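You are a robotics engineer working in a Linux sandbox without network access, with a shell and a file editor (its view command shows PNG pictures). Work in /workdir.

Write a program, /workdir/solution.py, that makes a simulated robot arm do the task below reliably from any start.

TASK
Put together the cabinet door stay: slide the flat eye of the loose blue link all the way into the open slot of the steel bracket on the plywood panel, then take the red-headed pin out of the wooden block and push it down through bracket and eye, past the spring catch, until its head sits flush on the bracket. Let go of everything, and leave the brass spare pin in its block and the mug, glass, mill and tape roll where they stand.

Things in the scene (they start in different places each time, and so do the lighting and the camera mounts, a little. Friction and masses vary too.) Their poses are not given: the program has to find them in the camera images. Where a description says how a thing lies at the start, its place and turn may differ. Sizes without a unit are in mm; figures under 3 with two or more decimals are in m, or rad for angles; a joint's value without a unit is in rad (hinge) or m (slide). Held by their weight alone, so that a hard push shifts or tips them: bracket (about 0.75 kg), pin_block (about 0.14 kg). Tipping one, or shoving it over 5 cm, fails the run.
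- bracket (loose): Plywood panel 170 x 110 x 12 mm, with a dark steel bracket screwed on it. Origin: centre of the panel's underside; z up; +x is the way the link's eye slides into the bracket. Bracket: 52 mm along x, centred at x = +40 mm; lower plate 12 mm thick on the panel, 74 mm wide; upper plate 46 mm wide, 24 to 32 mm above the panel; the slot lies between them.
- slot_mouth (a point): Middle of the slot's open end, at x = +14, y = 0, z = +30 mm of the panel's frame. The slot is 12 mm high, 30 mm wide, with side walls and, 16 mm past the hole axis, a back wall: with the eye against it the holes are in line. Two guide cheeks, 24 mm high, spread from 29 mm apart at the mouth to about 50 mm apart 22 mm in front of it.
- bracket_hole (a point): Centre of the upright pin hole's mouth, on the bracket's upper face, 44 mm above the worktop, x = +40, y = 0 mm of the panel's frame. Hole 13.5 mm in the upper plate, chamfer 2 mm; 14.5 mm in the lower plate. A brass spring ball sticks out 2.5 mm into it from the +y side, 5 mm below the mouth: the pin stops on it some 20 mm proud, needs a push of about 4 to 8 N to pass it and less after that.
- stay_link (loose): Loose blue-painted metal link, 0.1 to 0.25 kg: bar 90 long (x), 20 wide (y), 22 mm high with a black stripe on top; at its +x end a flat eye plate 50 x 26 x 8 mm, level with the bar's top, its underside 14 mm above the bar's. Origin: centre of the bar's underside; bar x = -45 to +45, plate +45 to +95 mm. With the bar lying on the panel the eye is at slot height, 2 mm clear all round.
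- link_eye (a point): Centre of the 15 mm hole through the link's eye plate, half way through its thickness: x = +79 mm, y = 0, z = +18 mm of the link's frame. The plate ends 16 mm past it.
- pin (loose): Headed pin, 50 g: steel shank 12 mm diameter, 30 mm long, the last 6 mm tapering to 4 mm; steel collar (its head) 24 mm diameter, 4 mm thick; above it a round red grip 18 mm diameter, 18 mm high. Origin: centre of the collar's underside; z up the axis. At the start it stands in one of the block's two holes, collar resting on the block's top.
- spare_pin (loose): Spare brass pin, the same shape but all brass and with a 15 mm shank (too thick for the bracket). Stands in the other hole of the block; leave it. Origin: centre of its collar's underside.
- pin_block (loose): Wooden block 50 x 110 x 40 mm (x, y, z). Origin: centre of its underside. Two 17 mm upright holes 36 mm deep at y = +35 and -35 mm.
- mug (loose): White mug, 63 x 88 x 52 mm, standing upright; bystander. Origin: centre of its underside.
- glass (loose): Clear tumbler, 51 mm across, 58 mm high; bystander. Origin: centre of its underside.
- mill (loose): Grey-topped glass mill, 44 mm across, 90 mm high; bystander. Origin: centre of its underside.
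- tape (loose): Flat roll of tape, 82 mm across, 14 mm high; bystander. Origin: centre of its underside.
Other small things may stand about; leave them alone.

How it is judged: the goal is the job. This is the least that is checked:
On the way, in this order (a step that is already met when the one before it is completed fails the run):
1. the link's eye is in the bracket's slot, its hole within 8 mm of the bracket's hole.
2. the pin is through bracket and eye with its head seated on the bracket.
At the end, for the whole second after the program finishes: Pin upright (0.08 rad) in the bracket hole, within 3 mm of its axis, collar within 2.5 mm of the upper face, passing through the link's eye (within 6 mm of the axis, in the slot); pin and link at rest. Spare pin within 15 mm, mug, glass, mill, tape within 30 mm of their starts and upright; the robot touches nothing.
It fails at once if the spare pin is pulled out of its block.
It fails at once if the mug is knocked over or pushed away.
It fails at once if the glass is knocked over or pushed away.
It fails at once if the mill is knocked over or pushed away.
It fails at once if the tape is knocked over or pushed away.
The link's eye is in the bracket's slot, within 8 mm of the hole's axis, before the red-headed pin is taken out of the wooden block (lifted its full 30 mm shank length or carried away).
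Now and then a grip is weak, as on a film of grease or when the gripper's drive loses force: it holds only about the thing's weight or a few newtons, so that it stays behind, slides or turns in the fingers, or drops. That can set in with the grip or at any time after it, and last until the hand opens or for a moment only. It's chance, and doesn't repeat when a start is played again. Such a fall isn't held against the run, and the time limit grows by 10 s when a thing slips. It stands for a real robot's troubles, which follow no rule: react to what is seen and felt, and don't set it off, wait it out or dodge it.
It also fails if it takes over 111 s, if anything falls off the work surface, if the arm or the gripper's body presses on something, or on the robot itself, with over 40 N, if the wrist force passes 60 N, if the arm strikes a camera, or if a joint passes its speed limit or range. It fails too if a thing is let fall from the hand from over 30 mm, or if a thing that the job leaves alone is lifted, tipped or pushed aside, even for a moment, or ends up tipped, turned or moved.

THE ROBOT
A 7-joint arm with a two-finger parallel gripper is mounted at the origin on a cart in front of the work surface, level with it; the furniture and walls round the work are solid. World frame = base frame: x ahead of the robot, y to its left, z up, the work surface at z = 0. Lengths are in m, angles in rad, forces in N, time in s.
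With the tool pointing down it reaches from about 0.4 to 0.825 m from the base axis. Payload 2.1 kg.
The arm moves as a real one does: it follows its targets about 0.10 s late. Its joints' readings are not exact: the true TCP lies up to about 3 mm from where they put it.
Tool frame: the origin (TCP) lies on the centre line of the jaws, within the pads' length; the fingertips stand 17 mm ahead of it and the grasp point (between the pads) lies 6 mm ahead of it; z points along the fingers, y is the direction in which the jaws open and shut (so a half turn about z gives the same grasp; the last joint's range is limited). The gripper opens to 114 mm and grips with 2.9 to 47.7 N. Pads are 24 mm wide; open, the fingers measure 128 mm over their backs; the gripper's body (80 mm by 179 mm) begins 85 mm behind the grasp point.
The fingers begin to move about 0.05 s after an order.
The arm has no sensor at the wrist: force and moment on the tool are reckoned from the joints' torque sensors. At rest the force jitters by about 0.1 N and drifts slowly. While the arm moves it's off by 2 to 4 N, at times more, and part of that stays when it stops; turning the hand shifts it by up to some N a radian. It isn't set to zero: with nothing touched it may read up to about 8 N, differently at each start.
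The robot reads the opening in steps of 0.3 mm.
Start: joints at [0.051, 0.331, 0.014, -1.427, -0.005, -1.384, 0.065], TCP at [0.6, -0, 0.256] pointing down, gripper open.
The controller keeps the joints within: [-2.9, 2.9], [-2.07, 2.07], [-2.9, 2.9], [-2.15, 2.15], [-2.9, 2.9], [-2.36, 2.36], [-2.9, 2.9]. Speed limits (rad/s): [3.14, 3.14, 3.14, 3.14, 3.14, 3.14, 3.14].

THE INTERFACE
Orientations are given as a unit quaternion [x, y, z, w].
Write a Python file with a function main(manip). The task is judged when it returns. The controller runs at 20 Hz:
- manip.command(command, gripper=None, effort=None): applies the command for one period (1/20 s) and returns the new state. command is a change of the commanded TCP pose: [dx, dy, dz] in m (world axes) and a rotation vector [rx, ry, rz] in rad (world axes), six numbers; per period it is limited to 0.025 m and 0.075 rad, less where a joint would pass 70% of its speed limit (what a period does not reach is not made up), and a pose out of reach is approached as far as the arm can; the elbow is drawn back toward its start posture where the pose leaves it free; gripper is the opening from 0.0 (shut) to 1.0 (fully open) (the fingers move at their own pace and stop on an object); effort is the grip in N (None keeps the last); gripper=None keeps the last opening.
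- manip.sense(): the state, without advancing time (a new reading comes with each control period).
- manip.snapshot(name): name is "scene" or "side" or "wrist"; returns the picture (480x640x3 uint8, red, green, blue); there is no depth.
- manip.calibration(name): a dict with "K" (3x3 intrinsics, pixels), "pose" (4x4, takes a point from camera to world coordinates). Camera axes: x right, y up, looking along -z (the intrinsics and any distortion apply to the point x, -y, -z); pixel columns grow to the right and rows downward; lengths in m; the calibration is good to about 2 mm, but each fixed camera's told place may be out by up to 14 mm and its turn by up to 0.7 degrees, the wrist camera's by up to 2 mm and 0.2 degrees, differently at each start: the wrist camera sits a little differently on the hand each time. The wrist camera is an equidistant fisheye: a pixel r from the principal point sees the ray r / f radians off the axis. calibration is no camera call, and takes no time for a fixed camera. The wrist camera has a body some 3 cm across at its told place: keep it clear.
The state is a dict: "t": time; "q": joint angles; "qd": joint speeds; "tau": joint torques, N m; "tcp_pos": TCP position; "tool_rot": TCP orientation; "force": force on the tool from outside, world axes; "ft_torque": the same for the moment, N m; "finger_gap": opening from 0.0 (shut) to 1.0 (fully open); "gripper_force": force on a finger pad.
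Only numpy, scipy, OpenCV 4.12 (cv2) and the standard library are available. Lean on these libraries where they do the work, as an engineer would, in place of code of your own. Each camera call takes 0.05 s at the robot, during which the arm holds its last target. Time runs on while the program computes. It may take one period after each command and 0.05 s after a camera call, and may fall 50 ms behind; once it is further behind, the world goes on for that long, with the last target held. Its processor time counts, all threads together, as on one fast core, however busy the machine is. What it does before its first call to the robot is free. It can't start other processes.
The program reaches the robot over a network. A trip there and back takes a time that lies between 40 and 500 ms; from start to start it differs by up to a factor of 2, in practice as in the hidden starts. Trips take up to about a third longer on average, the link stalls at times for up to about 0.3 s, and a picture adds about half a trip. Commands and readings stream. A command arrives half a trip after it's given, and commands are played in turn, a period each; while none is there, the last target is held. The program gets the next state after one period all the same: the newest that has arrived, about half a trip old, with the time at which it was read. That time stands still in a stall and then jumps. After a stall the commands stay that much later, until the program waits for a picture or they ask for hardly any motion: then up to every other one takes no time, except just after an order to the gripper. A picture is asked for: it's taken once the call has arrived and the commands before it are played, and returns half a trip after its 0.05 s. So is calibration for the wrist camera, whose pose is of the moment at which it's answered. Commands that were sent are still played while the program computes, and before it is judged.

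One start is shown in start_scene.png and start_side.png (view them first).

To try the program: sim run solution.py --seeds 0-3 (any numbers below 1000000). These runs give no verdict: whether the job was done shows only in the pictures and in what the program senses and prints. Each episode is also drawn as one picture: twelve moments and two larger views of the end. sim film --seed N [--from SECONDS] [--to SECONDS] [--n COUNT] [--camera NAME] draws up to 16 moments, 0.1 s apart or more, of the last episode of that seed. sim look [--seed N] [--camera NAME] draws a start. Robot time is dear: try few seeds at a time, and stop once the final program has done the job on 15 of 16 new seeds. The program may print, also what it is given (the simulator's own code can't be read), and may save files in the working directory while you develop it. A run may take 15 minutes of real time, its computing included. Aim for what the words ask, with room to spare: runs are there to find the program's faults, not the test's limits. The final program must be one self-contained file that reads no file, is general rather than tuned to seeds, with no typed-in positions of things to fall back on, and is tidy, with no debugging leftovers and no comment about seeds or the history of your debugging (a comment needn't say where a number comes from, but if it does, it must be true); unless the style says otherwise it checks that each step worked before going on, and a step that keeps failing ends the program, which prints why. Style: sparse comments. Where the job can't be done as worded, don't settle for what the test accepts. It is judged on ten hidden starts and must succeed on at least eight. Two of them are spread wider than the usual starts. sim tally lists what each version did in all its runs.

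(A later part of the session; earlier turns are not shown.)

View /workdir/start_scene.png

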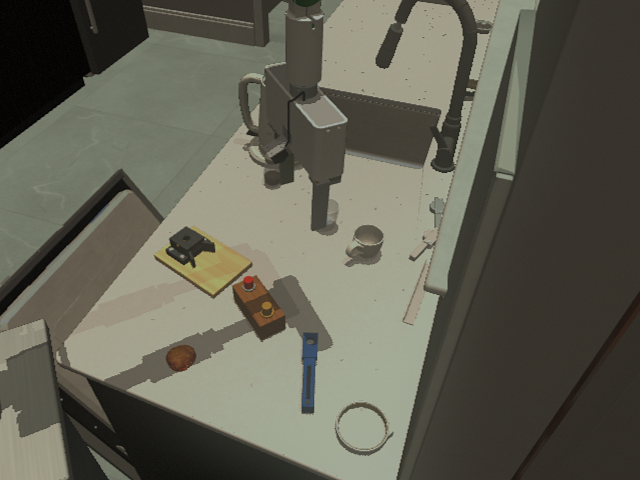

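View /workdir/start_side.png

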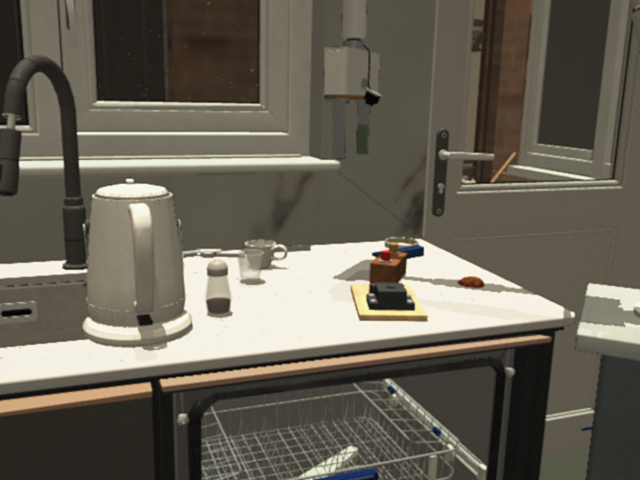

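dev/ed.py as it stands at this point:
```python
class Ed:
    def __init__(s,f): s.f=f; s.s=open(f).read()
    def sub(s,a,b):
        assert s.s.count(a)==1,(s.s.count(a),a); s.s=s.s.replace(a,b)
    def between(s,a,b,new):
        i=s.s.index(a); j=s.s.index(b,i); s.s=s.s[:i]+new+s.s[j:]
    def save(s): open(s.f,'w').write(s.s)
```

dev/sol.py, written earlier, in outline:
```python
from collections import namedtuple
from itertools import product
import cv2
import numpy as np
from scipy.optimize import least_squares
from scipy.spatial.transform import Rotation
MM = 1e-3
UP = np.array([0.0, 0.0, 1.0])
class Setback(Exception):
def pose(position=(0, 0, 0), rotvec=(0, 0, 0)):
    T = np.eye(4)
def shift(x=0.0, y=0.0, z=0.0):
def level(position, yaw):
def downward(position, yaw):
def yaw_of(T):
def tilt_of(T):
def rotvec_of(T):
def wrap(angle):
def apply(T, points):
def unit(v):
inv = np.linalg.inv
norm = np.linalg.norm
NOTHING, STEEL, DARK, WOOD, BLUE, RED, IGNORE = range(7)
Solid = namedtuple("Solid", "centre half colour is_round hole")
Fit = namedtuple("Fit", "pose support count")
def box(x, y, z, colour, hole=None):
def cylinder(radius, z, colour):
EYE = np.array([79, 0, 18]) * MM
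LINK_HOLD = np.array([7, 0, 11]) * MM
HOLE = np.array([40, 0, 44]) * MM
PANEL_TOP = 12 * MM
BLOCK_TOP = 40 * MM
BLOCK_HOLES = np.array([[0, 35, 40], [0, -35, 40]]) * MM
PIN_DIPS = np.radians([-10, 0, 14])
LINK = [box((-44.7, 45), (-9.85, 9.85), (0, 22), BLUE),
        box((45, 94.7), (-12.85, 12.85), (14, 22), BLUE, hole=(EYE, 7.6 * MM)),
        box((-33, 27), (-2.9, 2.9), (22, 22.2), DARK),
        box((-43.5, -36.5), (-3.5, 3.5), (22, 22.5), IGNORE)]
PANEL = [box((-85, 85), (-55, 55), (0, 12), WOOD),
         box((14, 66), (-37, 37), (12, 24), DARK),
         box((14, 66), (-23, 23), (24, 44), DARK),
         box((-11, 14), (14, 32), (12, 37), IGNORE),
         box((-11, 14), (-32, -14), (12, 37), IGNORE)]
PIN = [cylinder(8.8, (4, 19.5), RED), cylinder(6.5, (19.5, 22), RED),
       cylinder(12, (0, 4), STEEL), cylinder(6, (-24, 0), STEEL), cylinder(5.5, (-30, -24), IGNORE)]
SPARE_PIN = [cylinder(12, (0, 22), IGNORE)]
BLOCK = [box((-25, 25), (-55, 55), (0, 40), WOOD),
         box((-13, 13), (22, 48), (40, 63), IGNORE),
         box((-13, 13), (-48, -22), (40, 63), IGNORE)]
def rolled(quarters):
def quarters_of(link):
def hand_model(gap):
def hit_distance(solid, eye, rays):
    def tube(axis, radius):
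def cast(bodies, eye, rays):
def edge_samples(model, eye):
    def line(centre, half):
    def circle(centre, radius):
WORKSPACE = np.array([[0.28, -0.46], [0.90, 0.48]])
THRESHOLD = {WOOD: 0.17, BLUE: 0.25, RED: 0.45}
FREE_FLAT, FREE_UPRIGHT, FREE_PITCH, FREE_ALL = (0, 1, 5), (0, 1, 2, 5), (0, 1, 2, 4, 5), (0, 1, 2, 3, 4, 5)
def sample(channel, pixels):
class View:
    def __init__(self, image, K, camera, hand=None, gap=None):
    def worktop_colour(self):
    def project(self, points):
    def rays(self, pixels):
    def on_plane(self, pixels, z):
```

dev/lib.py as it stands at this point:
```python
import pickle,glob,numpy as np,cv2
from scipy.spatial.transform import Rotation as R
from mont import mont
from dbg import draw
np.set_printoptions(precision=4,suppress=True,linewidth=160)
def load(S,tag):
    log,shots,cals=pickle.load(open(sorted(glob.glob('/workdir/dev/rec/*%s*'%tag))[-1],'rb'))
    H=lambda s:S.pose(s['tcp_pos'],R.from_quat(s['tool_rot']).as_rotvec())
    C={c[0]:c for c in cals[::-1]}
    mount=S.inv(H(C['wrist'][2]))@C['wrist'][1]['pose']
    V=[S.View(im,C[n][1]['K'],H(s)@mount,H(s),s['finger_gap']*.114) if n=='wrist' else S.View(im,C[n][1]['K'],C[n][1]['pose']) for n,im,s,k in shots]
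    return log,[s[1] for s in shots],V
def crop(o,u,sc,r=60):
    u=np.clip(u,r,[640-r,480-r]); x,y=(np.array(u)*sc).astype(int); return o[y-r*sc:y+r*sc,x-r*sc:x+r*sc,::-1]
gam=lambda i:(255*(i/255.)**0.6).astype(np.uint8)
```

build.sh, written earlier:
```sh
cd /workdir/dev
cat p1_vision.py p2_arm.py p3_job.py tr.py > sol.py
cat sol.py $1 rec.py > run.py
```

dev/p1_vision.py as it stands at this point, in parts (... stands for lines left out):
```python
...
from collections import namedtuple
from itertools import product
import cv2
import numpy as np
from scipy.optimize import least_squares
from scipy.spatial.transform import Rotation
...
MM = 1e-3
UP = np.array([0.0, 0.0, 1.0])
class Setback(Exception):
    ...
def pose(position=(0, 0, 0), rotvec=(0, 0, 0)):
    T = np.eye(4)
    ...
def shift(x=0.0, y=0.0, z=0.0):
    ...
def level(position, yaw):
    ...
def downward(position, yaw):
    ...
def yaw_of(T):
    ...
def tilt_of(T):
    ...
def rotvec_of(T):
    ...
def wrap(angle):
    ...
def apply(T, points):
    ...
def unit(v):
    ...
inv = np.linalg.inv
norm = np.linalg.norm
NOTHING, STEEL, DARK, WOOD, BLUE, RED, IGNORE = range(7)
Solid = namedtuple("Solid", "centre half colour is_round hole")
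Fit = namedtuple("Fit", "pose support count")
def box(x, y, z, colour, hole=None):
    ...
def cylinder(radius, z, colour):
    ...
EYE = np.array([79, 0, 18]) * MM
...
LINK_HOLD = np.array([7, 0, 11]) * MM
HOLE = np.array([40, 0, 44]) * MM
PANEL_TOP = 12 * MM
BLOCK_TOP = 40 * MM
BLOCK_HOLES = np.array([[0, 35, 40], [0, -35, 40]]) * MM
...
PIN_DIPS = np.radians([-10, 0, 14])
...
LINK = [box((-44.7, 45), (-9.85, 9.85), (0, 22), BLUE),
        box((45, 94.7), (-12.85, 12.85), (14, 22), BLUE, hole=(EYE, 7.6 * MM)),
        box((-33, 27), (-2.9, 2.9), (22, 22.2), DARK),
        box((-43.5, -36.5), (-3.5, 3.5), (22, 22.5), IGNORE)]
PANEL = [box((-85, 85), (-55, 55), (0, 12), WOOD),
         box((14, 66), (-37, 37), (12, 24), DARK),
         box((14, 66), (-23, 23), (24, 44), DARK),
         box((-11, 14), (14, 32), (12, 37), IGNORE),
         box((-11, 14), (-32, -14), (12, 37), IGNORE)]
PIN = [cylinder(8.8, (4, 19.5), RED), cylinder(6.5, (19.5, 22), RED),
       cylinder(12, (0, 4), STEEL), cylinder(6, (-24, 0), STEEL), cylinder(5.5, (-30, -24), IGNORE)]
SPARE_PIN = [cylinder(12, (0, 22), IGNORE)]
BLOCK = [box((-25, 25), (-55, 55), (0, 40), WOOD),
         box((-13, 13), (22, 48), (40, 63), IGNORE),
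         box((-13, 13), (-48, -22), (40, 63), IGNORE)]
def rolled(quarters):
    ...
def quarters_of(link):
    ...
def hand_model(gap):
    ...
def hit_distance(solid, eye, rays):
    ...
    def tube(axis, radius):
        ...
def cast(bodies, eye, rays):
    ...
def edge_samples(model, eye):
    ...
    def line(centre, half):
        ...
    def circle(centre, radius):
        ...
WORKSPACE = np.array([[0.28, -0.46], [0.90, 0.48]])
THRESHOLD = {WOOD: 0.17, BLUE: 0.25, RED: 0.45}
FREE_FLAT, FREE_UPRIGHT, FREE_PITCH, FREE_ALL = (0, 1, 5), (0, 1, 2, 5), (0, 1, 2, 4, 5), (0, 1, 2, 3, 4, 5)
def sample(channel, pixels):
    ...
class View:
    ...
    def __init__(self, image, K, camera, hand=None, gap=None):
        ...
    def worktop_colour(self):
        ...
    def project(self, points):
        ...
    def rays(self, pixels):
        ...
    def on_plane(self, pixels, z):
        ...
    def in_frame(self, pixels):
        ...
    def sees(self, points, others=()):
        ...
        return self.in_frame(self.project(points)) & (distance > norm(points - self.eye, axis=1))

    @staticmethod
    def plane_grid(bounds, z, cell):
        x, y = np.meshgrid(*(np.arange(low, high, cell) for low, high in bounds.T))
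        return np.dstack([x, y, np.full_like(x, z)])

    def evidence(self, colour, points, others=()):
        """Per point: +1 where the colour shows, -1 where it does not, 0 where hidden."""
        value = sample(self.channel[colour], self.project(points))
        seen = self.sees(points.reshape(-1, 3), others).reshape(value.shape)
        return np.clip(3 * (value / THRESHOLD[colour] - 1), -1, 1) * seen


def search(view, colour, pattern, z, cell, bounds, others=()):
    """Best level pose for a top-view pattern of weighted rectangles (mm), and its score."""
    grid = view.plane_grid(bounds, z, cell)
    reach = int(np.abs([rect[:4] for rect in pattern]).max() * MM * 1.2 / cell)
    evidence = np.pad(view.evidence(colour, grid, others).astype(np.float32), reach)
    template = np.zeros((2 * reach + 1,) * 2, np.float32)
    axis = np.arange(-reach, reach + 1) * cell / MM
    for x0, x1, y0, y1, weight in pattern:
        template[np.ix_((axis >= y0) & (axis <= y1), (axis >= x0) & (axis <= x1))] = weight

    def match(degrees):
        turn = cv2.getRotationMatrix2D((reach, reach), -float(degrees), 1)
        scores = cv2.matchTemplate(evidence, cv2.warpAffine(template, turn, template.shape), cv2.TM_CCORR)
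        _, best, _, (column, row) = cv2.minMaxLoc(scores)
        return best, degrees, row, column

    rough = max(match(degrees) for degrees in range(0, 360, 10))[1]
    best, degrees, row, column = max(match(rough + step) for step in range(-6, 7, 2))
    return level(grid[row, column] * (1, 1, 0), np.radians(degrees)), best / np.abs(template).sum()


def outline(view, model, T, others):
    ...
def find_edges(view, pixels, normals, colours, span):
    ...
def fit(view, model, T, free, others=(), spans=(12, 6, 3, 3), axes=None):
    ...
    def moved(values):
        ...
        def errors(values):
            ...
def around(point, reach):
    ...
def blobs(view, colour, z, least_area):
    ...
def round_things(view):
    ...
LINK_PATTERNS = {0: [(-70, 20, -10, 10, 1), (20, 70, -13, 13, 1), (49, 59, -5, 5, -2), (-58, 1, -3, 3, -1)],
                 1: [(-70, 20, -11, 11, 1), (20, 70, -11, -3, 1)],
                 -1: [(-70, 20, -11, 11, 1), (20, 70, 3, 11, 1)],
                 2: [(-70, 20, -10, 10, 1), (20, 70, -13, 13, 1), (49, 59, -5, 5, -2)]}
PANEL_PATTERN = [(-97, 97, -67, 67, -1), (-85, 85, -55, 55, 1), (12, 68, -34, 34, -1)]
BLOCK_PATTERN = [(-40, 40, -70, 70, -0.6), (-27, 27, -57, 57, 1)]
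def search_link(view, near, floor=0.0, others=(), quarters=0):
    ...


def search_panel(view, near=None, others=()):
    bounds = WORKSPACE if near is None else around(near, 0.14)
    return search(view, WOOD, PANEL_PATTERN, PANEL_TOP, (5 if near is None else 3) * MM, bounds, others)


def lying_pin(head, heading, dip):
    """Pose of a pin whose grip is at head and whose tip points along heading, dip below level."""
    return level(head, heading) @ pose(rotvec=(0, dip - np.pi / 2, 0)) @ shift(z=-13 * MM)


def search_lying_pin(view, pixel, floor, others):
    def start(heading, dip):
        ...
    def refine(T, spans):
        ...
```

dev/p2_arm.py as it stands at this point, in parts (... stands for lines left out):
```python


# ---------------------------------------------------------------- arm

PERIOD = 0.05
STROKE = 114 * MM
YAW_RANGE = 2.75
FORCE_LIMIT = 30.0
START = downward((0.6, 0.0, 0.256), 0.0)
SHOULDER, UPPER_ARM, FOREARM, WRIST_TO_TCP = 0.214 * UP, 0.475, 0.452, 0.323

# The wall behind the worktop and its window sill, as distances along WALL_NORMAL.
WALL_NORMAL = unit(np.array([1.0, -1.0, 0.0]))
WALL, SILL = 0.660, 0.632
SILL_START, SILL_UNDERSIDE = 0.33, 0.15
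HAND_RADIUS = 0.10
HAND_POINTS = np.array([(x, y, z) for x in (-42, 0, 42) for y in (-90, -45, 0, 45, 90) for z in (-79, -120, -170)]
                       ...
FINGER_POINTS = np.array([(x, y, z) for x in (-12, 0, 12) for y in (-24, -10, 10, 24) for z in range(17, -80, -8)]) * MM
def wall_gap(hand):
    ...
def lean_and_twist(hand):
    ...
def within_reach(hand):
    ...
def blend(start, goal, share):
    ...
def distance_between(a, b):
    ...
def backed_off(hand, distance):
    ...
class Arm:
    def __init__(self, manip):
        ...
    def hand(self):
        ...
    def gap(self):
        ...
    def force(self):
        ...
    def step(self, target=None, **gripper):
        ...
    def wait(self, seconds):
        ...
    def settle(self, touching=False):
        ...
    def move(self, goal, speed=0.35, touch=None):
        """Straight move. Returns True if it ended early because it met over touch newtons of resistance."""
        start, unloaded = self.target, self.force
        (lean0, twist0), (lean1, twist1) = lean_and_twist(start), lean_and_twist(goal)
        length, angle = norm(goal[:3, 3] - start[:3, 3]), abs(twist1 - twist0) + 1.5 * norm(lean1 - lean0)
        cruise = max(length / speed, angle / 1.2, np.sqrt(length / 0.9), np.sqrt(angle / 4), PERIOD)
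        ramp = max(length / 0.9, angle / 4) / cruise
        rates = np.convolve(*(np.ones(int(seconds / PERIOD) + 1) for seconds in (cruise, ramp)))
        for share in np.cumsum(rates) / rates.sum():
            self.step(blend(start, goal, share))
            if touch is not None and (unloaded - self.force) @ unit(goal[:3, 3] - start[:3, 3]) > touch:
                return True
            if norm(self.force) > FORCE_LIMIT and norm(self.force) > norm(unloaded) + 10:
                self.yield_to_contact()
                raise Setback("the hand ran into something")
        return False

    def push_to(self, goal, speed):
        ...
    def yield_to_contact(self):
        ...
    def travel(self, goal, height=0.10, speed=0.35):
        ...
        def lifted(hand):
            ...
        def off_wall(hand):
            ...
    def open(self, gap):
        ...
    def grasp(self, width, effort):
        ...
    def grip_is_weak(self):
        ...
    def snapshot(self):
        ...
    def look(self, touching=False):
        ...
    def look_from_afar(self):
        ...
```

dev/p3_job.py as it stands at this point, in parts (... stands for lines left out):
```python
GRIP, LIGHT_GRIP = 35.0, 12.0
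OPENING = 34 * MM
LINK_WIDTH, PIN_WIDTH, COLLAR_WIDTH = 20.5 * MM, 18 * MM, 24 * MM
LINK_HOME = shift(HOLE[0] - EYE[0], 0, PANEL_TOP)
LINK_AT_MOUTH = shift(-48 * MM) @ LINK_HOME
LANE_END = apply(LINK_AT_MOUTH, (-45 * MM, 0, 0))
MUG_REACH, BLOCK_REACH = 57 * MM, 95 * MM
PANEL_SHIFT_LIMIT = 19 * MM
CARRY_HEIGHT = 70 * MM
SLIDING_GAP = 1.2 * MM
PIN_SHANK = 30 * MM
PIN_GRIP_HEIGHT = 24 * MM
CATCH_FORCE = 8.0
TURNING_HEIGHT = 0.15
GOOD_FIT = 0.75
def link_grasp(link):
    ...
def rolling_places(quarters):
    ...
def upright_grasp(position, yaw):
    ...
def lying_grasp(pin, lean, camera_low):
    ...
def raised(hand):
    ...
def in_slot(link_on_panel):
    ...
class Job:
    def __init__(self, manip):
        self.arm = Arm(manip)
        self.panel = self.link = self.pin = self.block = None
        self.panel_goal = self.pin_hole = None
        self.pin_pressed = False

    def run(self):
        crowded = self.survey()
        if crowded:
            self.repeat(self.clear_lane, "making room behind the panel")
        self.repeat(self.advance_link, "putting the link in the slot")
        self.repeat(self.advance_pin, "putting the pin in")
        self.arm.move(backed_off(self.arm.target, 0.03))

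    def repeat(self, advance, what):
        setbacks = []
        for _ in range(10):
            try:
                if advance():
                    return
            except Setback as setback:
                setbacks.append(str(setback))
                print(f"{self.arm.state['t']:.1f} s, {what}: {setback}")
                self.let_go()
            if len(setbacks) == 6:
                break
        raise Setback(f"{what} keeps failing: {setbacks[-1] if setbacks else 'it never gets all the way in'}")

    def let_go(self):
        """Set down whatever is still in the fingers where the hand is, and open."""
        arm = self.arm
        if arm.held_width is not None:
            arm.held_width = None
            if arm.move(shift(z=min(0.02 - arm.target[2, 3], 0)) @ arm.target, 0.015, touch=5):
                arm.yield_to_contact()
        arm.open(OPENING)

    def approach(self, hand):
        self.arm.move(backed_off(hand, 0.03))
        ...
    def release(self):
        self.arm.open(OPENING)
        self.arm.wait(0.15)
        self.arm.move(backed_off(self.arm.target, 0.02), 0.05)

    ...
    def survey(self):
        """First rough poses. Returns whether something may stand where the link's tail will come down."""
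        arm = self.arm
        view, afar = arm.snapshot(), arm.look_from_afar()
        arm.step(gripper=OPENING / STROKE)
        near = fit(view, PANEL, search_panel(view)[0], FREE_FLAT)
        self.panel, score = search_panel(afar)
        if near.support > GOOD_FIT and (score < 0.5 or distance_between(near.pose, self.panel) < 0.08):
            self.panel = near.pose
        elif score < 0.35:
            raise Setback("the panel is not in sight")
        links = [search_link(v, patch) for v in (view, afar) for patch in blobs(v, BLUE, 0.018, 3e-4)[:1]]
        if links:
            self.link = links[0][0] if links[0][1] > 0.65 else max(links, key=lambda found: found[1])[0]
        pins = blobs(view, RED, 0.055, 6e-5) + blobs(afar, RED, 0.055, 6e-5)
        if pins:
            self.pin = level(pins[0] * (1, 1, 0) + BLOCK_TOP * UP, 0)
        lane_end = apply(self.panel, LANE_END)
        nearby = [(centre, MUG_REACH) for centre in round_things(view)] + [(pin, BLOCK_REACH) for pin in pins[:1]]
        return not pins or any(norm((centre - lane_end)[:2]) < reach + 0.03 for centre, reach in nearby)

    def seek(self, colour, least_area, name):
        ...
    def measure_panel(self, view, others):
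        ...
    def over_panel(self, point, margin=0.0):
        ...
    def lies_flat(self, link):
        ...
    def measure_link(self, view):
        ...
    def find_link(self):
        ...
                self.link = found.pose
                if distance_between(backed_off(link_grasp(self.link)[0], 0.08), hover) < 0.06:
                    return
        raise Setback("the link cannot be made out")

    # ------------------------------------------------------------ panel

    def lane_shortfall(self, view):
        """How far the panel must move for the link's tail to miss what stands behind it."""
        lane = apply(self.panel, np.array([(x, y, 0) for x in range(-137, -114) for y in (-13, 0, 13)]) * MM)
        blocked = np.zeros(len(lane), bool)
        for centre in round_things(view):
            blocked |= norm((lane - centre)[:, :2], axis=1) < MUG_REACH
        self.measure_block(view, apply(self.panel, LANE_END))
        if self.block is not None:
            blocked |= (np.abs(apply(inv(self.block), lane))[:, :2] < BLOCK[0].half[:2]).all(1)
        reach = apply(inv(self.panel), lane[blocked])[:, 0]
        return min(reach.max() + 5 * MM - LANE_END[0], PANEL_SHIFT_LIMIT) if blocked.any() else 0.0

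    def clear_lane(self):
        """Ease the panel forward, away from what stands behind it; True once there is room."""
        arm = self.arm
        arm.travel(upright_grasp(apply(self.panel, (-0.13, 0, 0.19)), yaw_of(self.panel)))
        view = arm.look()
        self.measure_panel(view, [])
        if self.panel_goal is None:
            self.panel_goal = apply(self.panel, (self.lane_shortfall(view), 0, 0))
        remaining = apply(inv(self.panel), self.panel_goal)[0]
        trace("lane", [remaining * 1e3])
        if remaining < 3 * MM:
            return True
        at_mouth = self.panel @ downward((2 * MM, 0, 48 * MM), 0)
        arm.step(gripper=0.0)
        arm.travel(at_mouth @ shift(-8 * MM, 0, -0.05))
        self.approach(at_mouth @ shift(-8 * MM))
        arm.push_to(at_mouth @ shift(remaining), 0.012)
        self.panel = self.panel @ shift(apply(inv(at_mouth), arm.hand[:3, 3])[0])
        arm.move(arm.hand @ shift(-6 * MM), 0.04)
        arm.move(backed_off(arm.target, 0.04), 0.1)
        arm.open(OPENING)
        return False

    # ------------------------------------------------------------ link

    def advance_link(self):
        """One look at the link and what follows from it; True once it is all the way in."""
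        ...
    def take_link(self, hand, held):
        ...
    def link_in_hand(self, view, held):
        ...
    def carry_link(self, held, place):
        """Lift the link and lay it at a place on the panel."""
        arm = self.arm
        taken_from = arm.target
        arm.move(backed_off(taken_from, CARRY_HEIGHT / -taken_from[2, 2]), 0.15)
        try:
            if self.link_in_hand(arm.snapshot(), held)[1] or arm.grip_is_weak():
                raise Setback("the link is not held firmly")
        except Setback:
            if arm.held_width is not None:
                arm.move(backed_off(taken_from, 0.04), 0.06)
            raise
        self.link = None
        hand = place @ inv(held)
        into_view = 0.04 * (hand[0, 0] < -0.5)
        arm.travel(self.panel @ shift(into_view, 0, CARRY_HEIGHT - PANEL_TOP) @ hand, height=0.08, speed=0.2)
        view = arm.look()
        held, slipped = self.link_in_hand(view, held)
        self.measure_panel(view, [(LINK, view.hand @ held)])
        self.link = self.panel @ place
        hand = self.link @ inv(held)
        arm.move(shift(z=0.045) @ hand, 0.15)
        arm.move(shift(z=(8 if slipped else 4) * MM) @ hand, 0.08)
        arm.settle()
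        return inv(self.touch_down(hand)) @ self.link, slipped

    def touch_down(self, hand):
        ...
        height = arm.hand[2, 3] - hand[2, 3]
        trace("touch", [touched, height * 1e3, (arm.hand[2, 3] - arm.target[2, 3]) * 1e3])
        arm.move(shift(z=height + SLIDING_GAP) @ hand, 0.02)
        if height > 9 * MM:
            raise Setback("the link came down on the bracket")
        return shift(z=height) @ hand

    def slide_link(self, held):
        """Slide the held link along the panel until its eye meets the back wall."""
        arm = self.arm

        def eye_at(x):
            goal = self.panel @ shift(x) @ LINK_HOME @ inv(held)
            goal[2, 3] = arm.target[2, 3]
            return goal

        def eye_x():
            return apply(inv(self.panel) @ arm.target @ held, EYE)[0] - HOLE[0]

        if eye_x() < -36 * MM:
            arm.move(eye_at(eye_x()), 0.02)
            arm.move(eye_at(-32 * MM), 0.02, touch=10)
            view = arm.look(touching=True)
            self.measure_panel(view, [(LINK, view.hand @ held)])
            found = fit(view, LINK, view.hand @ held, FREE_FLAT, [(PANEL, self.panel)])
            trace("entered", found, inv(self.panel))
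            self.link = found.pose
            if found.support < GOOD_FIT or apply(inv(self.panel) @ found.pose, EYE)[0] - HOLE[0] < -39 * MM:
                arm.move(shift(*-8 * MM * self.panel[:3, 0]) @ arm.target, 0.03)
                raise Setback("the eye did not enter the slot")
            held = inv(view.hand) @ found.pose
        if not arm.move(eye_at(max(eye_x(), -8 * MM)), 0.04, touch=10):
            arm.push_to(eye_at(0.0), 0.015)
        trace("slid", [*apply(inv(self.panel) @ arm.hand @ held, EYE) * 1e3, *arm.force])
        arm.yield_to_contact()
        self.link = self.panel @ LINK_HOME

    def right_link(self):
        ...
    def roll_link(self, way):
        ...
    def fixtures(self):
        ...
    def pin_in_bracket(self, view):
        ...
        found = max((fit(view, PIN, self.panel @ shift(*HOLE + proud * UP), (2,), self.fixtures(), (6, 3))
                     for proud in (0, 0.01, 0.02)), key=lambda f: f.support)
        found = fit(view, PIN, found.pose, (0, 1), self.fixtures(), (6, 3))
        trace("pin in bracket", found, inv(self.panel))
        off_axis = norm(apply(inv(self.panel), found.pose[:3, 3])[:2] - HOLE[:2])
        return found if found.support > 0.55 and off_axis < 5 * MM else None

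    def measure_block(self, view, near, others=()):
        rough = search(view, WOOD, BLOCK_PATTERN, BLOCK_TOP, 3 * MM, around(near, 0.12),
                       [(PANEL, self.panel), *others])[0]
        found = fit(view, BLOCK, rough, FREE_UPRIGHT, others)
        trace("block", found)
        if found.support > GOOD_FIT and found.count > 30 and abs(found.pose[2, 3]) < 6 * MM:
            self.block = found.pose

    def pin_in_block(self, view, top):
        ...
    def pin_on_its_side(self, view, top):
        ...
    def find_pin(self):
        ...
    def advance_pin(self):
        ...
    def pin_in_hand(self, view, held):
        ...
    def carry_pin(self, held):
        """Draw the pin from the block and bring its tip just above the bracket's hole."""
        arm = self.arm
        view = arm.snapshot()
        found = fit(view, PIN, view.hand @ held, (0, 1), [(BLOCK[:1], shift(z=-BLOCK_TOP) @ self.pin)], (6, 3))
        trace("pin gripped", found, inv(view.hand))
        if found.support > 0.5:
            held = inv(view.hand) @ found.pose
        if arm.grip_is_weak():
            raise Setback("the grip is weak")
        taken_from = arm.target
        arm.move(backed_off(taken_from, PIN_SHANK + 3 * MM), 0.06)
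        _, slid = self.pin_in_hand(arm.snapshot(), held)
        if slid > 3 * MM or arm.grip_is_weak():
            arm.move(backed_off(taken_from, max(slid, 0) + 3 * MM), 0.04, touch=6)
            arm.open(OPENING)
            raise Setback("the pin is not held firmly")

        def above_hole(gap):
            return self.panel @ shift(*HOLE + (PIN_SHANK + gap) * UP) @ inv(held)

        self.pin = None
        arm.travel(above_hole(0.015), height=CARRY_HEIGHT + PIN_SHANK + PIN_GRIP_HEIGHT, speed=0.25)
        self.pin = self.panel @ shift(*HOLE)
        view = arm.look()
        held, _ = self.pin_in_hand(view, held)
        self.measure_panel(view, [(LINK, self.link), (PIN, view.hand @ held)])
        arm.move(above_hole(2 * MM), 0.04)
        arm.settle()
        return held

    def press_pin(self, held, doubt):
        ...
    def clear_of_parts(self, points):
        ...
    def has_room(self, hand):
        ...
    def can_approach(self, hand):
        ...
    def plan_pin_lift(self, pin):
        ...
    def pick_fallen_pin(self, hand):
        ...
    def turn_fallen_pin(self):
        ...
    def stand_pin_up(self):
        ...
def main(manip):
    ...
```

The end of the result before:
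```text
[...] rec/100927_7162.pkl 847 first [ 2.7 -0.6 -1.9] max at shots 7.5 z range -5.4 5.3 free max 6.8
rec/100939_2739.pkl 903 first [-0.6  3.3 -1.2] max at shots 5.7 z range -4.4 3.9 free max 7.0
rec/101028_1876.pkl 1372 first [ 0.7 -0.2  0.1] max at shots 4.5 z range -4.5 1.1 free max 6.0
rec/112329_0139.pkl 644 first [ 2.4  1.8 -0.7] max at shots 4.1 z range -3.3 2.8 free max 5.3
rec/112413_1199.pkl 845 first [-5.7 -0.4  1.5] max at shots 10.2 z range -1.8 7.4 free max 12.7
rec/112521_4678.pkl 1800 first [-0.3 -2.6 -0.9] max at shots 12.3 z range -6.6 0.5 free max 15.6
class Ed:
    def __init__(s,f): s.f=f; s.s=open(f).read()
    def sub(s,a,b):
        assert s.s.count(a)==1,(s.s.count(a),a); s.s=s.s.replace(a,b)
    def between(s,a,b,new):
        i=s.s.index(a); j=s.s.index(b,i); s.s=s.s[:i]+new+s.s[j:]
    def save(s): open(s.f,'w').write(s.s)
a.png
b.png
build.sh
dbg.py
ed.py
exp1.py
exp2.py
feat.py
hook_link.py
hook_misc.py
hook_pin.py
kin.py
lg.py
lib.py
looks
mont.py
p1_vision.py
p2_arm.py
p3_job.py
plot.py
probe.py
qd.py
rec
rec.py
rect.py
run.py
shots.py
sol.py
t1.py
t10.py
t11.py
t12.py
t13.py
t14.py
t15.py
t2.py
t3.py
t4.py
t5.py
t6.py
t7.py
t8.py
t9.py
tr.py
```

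```bash
cd /workdir/dev; cat > /tmp/e.py <<'E'
from ed import Ed
e=Ed('p1_vision.py')
e.between('    def evidence(','def search(view','''    def evidence(self, colour, points, others, rivals):
        """Per point: +1 where the colour shows, -1 where it does not, 0 where hidden or in line with a rival."""
        value = sample(self.channel[colour], self.project(points))
        points = points.reshape(-1, 3)
        seen = self.sees(points, others) & np.isinf(cast(rivals, self.eye, unit(points - self.eye))[0])
        return np.clip(3 * (value / THRESHOLD[colour] - 1), -1, 1) * seen.reshape(value.shape)


''')
e.sub('def search(view, colour, pattern, z, cell, bounds, others=()):','def search(view, colour, pattern, z, cell, bounds, others=(), rivals=()):')
e.sub('view.evidence(colour, grid, others)','view.evidence(colour, grid, others, rivals)')
e.sub('def lying_pin(head','''def search_block(view, near, panel):
    return search(view, WOOD, BLOCK_PATTERN, BLOCK_TOP, 3 * MM, around(near, 0.12), rivals=[(PANEL, panel)])


def lying_pin(head''')
e.save()

e=Ed('p2_arm.py')
e.sub('FORCE_LIMIT = 30.0\n','FORCE_LIMIT, LARGEST_FORCE_BIAS = 30.0, 12.0\n')
e.sub('''        start, unloaded = self.target, self.force
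''','''        start, start_force = self.target, self.force
        way = unit(goal[:3, 3] - start[:3, 3])
        bias = min(-start_force @ way, LARGEST_FORCE_BIAS)
''')
e.sub('(unloaded - self.force) @ unit(goal[:3, 3] - start[:3, 3]) > touch','-self.force @ way - bias > touch')
e.sub('norm(self.force) > FORCE_LIMIT and norm(self.force) > norm(unloaded) + 10','norm(self.force) > max(FORCE_LIMIT, norm(start_force) + 5)')
e.save()

e=Ed('p3_job.py')
e.sub('''        self.panel_goal = self.pin_hole = None
        self.pin_pressed = False
''','''        self.panel_start = self.panel_shift = self.pin_hole = None
        self.lane_is_clear = self.pin_pressed = False
''')
e.sub('''        crowded = self.survey()
        if crowded:
            self.repeat(self.clear_lane, "making room behind the panel")
''','''        self.survey()
''')
e.sub('for _ in range(10):\n            try','for _ in range(12):\n            try')
e.sub('''"""First rough poses. Returns whether something may stand where the link's tail will come down."""''','''"""First rough poses, and whether the lane behind the panel, where the link's tail comes down, is clear."""''')
e.sub('''        return not pins or any(norm((centre - lane_end)[:2]) < reach + 0.03 for centre, reach in nearby)''',
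'''        self.lane_is_clear = bool(pins) and all(norm((at - lane_end)[:2]) > reach + 0.03 for at, reach in nearby)''')
e.between('    def lane_shortfall','        at_mouth = self.panel @ downward','''    def lane_shortfall(self, view):
        """How far the panel must move for the link's tail to miss what stands behind it."""
        lane = apply(self.panel, np.array([(x, y, 0) for x in range(-131, -104) for y in (-13, 0, 13)]) * MM)
        nearby = [(centre, MUG_REACH) for centre in round_things(view)]
        blocked = np.zeros(len(lane), bool)
        for pin in blobs(view, RED, 0.055, 6e-5)[:1]:
            self.measure_block(view, pin)
            if self.block is None:
                nearby.append((pin, BLOCK_REACH))
            else:
                blocked |= (np.abs(apply(inv(self.block), lane))[:, :2] < BLOCK[0].half[:2]).all(1)
        for centre, reach in nearby:
            blocked |= norm((lane - centre)[:, :2], axis=1) < reach
        taken = apply(inv(self.panel), lane[blocked])[:, 0]
        return min(taken.max() + 6 * MM - LANE_END[0], PANEL_SHIFT_LIMIT) if blocked.any() else 0.0

    def clear_lane(self):
        """Look at the lane and ease the panel forward, away from whatever stands in it."""
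        arm = self.arm
        side = self.panel[:3, 1] * np.sign(self.panel[:3, 1] @ self.panel[:3, 3])
        beside_lane = apply(self.panel, (-0.10, 0, 0.19)) - 0.06 * side
        arm.travel(upright_grasp(beside_lane, np.arctan2(side[1], side[0])))
        view = arm.look()
        self.measure_panel(view, [])
        if self.panel_start is None:
            self.panel_start = self.panel
        if self.panel_shift is None:
            self.panel_shift = self.lane_shortfall(view)
        remaining = self.panel_shift - (inv(self.panel_start) @ self.panel)[0, 3]
        trace("lane", [remaining * 1e3])
        self.lane_is_clear = remaining < 3 * MM
        if self.lane_is_clear:
            return
''')
e.sub('''        arm.open(OPENING)
        return False

    # ------------------------------------------------------------ link
''','''        arm.open(OPENING)

    # ------------------------------------------------------------ link
''')
e.sub('''        arm = self.arm
        self.find_link()
''','''        arm = self.arm
        if not self.lane_is_clear:
            self.clear_lane()
            return False
        self.find_link()
''')
e.sub('''        taken_from = arm.target
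        arm.move(backed_off(taken_from, CARRY''','''        taken_from, lay_at = arm.target, self.link
        arm.move(backed_off(taken_from, CARRY''')
e.between('        arm.move(shift(z=(8 if slipped','    def slide_link','''        arm.move(shift(z=0.012) @ hand, 0.06)
        height = self.touch_down(hand)
        if height > 9 * MM:
            arm.travel(backed_off(taken_from, 0.04), speed=0.2)
            self.link, self.lane_is_clear, self.panel_shift = lay_at, False, PANEL_SHIFT_LIMIT
            raise Setback("the link came down on something")
        return inv(shift(z=height) @ hand) @ self.link, slipped

    def touch_down(self, hand):
        """Lower the link until it is stopped and hold it just clear; returns how far above hand that was."""
        arm = self.arm
        arm.settle(touching=True)
        if arm.hand[2, 3] - arm.target[2, 3] < 3 * MM:
            arm.move(shift(z=-7 * MM) @ hand, 0.008, touch=4)
            arm.wait(0.3)
        height = arm.hand[2, 3] - hand[2, 3]
        trace("touch", [height * 1e3, (arm.hand[2, 3] - arm.target[2, 3]) * 1e3])
        arm.move(shift(z=height + SLIDING_GAP) @ hand, 0.02)
        return height

''')
e.between('    def measure_block','        trace("block", found)','''    def measure_block(self, view, near):
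        found = fit(view, BLOCK, search_block(view, near, self.panel)[0], FREE_UPRIGHT, [(PANEL, self.panel)])
''')
e.save()
E
python3 /tmp/e.py; sh build.sh; cat lg.py; cat t15.py | head -40; cd ..; sim run dev/run.py --seeds 36,53,73
```

```text
import sys,sol as S
from lib import *
log,I,V=load(S,sys.argv[1]); a,b=map(float,sys.argv[2:4])
for c,g,e,s in log:
    if a<s['t']<b:
        H=S.pose(s['tcp_pos'],R.from_quat(s['tool_rot']).as_rotvec()); l,t=S.lean_and_twist(H)
        print('%.2f'%s['t'],(c[:3]*1e3).round(1),(c[3:]).round(3),g,(s['tcp_pos']*1e3).round(1),l[:2].round(2),'%.2f'%t,'%.1f %.1f'%(s['finger_gap']*114,s['gripper_force']),s['force'].round(1))
import sol as S,time
from lib import *
from rect import *
H=S.downward((0.5986,0.0023,0.2509),0); out=[]
for s in range(1,71):
    iw=cv2.imread(f'looks/wrist_{s}.png')[...,::-1].copy(); v=S.View(iw,Kw,Tw,H,0.114)
    cell=.0015; grid=v.plane_grid(S.WORKSPACE,.05,cell)
    grey=np.clip(160*S.sample(v.rgb,v.project(grid)).mean(2),0,255).astype(np.uint8)
    c=cv2.HoughCircles(grey,cv2.HOUGH_GRADIENT_ALT,1,20,param1=60,param2=0.6,minRadius=18,maxRadius=23)
    o=cv2.cvtColor(grey,cv2.COLOR_GRAY2BGR); P=S.fit(v,S.PANEL,S.search_panel(v)[0],S.FREE_FLAT).pose; r=[]
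    for x,y,q in ([] if c is None else c[0]):
        cv2.circle(o,(int(x),int(y)),int(q),(0,0,255),1); p=grid[int(y),int(x)]
        l=S.apply(S.inv(P),p); d=np.hypot(max(abs(l[1])-.01,0),max(-.132-l[0],l[0]+.085,0))
        r.append((round(p[0],3),round(p[1],3),round(float(q)*1.5,1),round(d*1e3)))
    if len(r)!=1 or r[0][3]<66: print(s,[tuple(map(float,a)) for a in r])
    if s<=40: out.append(o[260:430,230:400])
cv2.imwrite('a.png',mont(out,10,1.1))
seed 36: stopped at 15.94 s: the force at the wrist passed 60 N (15.94 s, 0.38 s of it while the program computed)
  peaks (forces smoothed over 0.04 s; joint_speed as a share of its limit): {'wrist_N': 60.3, 'joint_speed': 0.37}
  printed:
         3.8 #2 panel [482.2 149.9  -0.3] [0.    0.    1.483] 1.00 224
         3.9 #2 block [482.4  91.5   0.8] [0.    0.    1.483] 0.47 140
         3.9 #2 lane [-0.]
         6.2 #3 link [ 568.5 -219.1   -2.1] [0.    0.    1.661] 1.00 355
         6.2 #3 eye miss [-322.26 -104.43  -27.81]
         9.2 #4 held firm [ 0.3 -0.4  0. ] [0. 0. 0.] 1.00 260
        12.2 #5 held firm [ 0.2 -0.4  0. ] [0. 0. 0.] 0.98 260
        12.3 #5 panel [482.3 150.4  -1.4] [0.    0.    1.482] 1.00 243
        13.8 #5 REBASE [3.04 2.44 8.59]
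        14.7 #5 touch [ 1.   12.42  4.53]
    15.0 s, putting the link in the slot: the link came down on the bracket
seed 53: stopped at 17.73 s: the force at the wrist passed 60 N (17.73 s, 0.42 s of it while the program computed)
  peaks (forces smoothed over 0.04 s; joint_speed as a share of its limit): {'wrist_N': 60.06, 'joint_speed': 0.38}
  printed:
         4.6 #2 panel [447.9  83.2  -1.2] [0.    0.    2.011] 1.00 226
         4.7 #2 block [469.1  29.   -2.3] [ 0.     0.    -1.131] 0.48 140
         4.7 #2 lane [-0.]
         8.0 #3 link [656.9 -86.5  -2.3] [-0.    -0.    -2.998] 0.98 341
         8.0 #3 eye miss [-259.47  -41.39  -27.03]
        11.2 #4 held firm [0.2 0.3 0. ] [ 0.    -0.    -0.001] 0.91 207
        13.8 #5 held firm [0.  0.4 0. ] [ 0.     0.    -0.003] 0.93 207
        13.8 #5 panel [448.5  84.8  -1.7] [0.    0.    2.011] 1.00 84
        15.5 #5 REBASE [1.76 1.83 5.38]
        16.3 #5 touch [1.   9.21 3.73]
    16.6 s, putting the link in the slot: the link came down on the bracket
seed 73: ran (71.68 s, 1.52 s of it while the program computed)
  peaks (forces smoothed over 0.04 s; joint_speed as a share of its limit): {'wrist_N': 17.21, 'joint_speed': 0.37}
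  printed:
         4.6 #2 panel [678.  203.    2.1] [0.    0.    2.062] 0.93 227
         4.6 #2 block [706.3 150.1 -26.2] [ 0.     0.    -1.081] 0.66 140
         4.6 #2 lane [0.]
         9.9 #3 link [ 628.6 -211.3   -1.9] [-0.    -0.    -2.055] 0.95 343
         9.9 #3 eye miss [-426.3   304.31  -29.98]
        15.2 #4 held firm [0.1 2.2 0. ] [ 0.     0.    -0.016] 0.70 253
        15.4 #4 held slipped [-0.9  2.   3.3] [-0.002  0.013 -0.019] 0.77 247
    16.2 s, putting the link in the slot: the link is not held firmly
        21.9 #5 link [ 628.4 -191.1   -1.2] [-0.   -0.   -2.04] 0.97 311
        24.8 #6 link [ 628.8 -191.1   -1.5] [-0.    -0.    -2.042] 1.00 342
        24.8 #6 eye miss [-409.46  294.11  -29.61]
        28.3 #7 held firm [0.  1.8 0. ] [ 0.    -0.    -0.006] 0.75 272
        33.3 #8 held firm [0.1 2.1 0. ] [-0.     0.    -0.005] 0.71 271
        33.5 #8 held slipped [ 2.8  2.3 -4.1] [-0.002 -0.135 -0.015] 0.78 284
        33.6 #8 panel [678.2 203.6   0.5] [0.    0.    2.062] 0.95 262
        37.4 #8 touch [ 1.   -0.6   1.66]
        41.4 #9 panel [678.2 203.2   0.5] [0.    0.    2.062] 0.93 291
        41.4 #9 link in slot [724.2 126.   12.5] [0.    0.    2.043] 1.00 354
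        41.4 #9 eye miss [-50.83  -5.58 -14.  ]
        46.1 #10 panel [678.3 203.7   0.3] [0.    0.    2.061] 0.91 203
        46.1 #10 entered [-70.2   0.8  12.3] [ 0.001 -0.    -0.001] 1.00 197
        48.1 #10 slid [40.17  0.19 30.95  9.02  5.43 -2.29]
        51.3 #11 panel [678.3 203.5   0.5] [0.    0.    2.063] 0.92 239
        51.3 #11 link in slot [696.1 169.4  12.5] [0.    0.    2.061] 1.00 234
        51.3 #11 eye miss [  0.56   0.28 -14.  ]
        54.5 #12 block [429.7 -97.   -1.5] [-0.    -0.    -3.096] 1.00 112
        54.5 #12 pin in block [ -0.3 -34.7  40. ] [0.    0.    3.096] 1.00 68
        56.8 #13 pin gripped [ 0.1 -0.6 23.5] [-3.142 -0.     0.   ] 1.00 30
        57.9 #14 pin slide [0.  0.  0.1] [-0. -0. -0.] 1.00 27
        57.9 #14 pin held [-0. -0.  0.] [-0. -0. -0.] 1.00 27
        61.6 #15 pin slide [ 0.   0.  -0.1] [0. 0. 0.] 1.00 27
        61.6 #15 pin held [0.  0.1 0. ] [0. 0. 0.] 1.00 27
        61.7 #15 panel [678.7 203.4   0.4] [0.    0.    2.061] 0.98 206
        66.7 #15 press [-1.81 15.08 -0.8   2.31 15.08]
        69.7 #16 panel [678.  203.6   0.6] [0.   0.   2.07] 0.97 197
        69.8 #16 pin in bracket [39.7 -0.8 45.6] [ 0.  0. -0.] 1.00 66
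    The link is in the slot and the pin is seated.
    END t=70.1 rec 113226_2553
seed 36 drawn, picture: /workdir/pics/film_27_36.png
seed 53 drawn, picture: /workdir/pics/film_27_53.png
seed 73 drawn, picture: /workdir/pics/film_27_73.png
3 run
Traceback (most recent call last):
  File "/tmp/e.py", line 1, in <module>
    from ed import Ed
ModuleNotFoundError: No module named 'ed'
```

```bash
cd /workdir/dev; PYTHONPATH=. python3 /tmp/e.py && sh build.sh && cat > t16.py <<'E'
import sol as S
from lib import *
log,I,V=load(S,'113226')
out=[]
for i in (2,4,7,8):
    out.append(I[i][...,::-1])
cv2.imwrite('a.png',mont(out,2,1.0))
E
python3 t16.py; cat dbg.py; python3 lg.py 113226 9 16 | awk 'NR%4==0'
```

View /workdir/dev/a.png

```text
import cv2,numpy as np
def draw(S,view,img,items,sc=2):
    o=cv2.resize(img,None,fx=sc,fy=sc,interpolation=cv2.INTER_CUBIC)
    for model,T,others in items:
        p,n,c=S.outline(view,model,T,others)
        if len(p)==0: continue
        px=view.project(S.apply(T,p)); off=S.find_edges(view,px,n,c,3)
        for u,f in zip(px,off):
            col=(0,255,0) if abs(f)<1.2 else (255,0,255)
            cv2.circle(o,tuple((((u+.5)*sc-.5)*16).round().astype(int)),16,col,-1,cv2.LINE_AA,4)
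    if view.occluders:
        x,y=np.meshgrid(np.arange(0,640,2),np.arange(0,480,2))
        d,c=S.cast(view.occluders,view.eye,view.rays(np.column_stack([x.ravel(),y.ravel()]).astype(float)))
        m=cv2.resize(np.isfinite(d).reshape(x.shape).astype(np.uint8),o.shape[1::-1],interpolation=0)
        cv2.drawContours(o,cv2.findContours(m,cv2.RETR_LIST,1)[0],-1,(255,255,0),1)
    return o
9.20 [0. 0. 0.] [ 0. -0. -0.] None [ 610.8 -188.8  102.2] [-0.31 -0.13] -1.79 33.9 0.0 [-1.8  8.6 -0.7]
9.40 [0. 0. 0.] [ 0. -0. -0.] None [ 610.7 -189.1  102.5] [-0.31 -0.13] -1.79 33.9 0.0 [-2.2  8.8 -1.3]
10.21 [ 0.9  1.4 -0.2] [-0.017  0.01  -0.005] None [ 610.6 -189.5  102.6] [-0.31 -0.13] -1.79 33.9 0.0 [-2.5  9.2 -1.8]
10.41 [ 1.3  2.1 -0.3] [-0.027  0.014 -0.007] None [ 610.2 -190.3  103.1] [-0.31 -0.13] -1.79 33.9 0.0 [-1.1  9.1 -1.8]
10.61 [ 0.7  1.  -0.2] [-0.013  0.007 -0.004] None [ 611.8 -184.6  101.7] [-0.37 -0.09] -1.81 33.9 0.0 [-4.7  6.7 -1.2]
10.81 [-0.  -1.4 -2.4] [-0. -0. -0.] None [ 617.8 -174.2   99.4] [-0.47 -0.03] -1.83 33.9 0.0 [-2.8  6.7 -1.1]
11.01 [-0.1 -3.1 -5.1] [-0. -0. -0.] None [ 623.3 -167.5   98.4] [-0.54  0.  ] -1.85 33.9 0.0 [-2.6  8.1 -1.1]
11.21 [-0.1 -3.1 -5.1] [0. 0. 0.] None [ 624.1 -172.5   96.9] [-0.55  0.01] -1.85 33.9 0.0 [-2.5  8.2  0.9]
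11.41 [-0.  -1.4 -2.3] [-0. -0. -0.] None [ 624.4 -182.4   80.5] [-0.55  0.01] -1.84 33.9 0.0 [-1.4  8.8  1.5]
11.61 [-0.  -1.4 -2.3] [-0. -0. -0.] None [ 620.4 -200.8   55.5] [-0.55  0.02] -1.81 33.9 0.0 [-2.4  7.8 -0.5]
11.81 [-0.  -1.4 -2.3] [0. 0. 0.] None [ 622.  -202.9   47.2] [-0.55  0.02] -1.81 33.9 0.0 [-1.2  9.3  0.7]
12.01 [0. 0. 0.] [-0.  0. -0.] None [ 622.  -207.1   37.7] [-0.55  0.02] -1.80 33.9 0.0 [-1.6  7.9  0.7]
12.21 [0. 0. 0.] [-0.  0. -0.] None [ 621.3 -213.7   28.5] [-0.55  0.02] -1.79 33.9 0.0 [-3.4  8.3  0.5]
12.41 [0. 0. 0.] [-0.  0. -0.] None [ 620.2 -217.6   25.8] [-0.55  0.02] -1.78 33.9 1.0 [-4.4  7.7 -0.5]
12.61 [0. 0. 0.] [-0.  0. -0.] None [ 620.2 -217.3   25.9] [-0.55  0.02] -1.78 33.9 0.9 [-4.1  6.7  0.1]
12.81 [0. 0. 0.] [-0.  0. -0.] None [ 620.4 -215.9   25.9] [-0.55  0.02] -1.79 33.9 0.6 [-2.7  6.1 -0.5]
13.01 [0. 0. 0.] [-0.  0. -0.] None [ 620.8 -214.8   26. ] [-0.55  0.02] -1.79 33.9 0.4 [-3.   6.4 -1.5]
13.21 [0. 0. 0.] [-0.  0. -0.] None [ 621.1 -214.5   26.1] [-0.55  0.02] -1.79 33.9 0.3 [-3.8  6.9 -1.5]
13.41 [0. 0. 0.] [-0.  0. -0.] None [ 621.9 -214.4   26.2] [-0.55  0.01] -1.79 33.9 0.2 [-3.6  7.3 -0.8]
13.61 [0. 0. 0.] [-0.  0. -0.] None [ 621.8 -214.5   26.3] [-0.55  0.02] -1.79 33.9 0.1 [-3.5  7.8 -0.9]
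13.81 [0. 0. 0.] [-0.  0. -0.] None [ 621.4 -215.    26.4] [-0.55  0.02] -1.79 28.4 0.0 [-3.   7.6 -1.5]
14.01 [0. 0. 0.] [-0.  0. -0.] None [ 621.4 -215.2   26.5] [-0.55  0.02] -1.79 21.8 32.8 [-2.1  7.6 -2.1]
14.21 [0.1 3.9 6.4] [-0. -0. -0.] None [ 621.3 -215.1   26.5] [-0.55  0.02] -1.79 21.8 32.8 [-2.   7.2 -1.8]
14.41 [0.1 3.9 6.4] [0. 0. 0.] None [ 620.  -214.    27.1] [-0.55  0.02] -1.79 21.8 32.6 [-1.6  7.1 -4.5]
14.61 [0.1 2.9 4.8] [0. 0. 0.] None [ 617.7 -204.3   45. ] [-0.55  0.02] -1.80 21.8 32.6 [-1.9  6.8 -5.5]
15.50 [-0.  -1.5 -2.4] [-0. -0. -0.] None [ 622.4 -171.9   96.6] [-0.55  0.02] -1.85 21.8 32.6 [-3.   8.  -4.6]
15.70 [-0.  -1.5 -2.4] [-0. -0. -0.] None [ 622.3 -172.4   96.7] [-0.55  0.02] -1.85 21.8 32.6 [-2.9  8.7 -4.3]
15.90 [-0.  -1.5 -2.4] [0. 0. 0.] None [ 625.3 -174.8   94.7] [-0.55  0.01] -1.85 21.8 32.6 [-2.4  7.8 -4.3]
```

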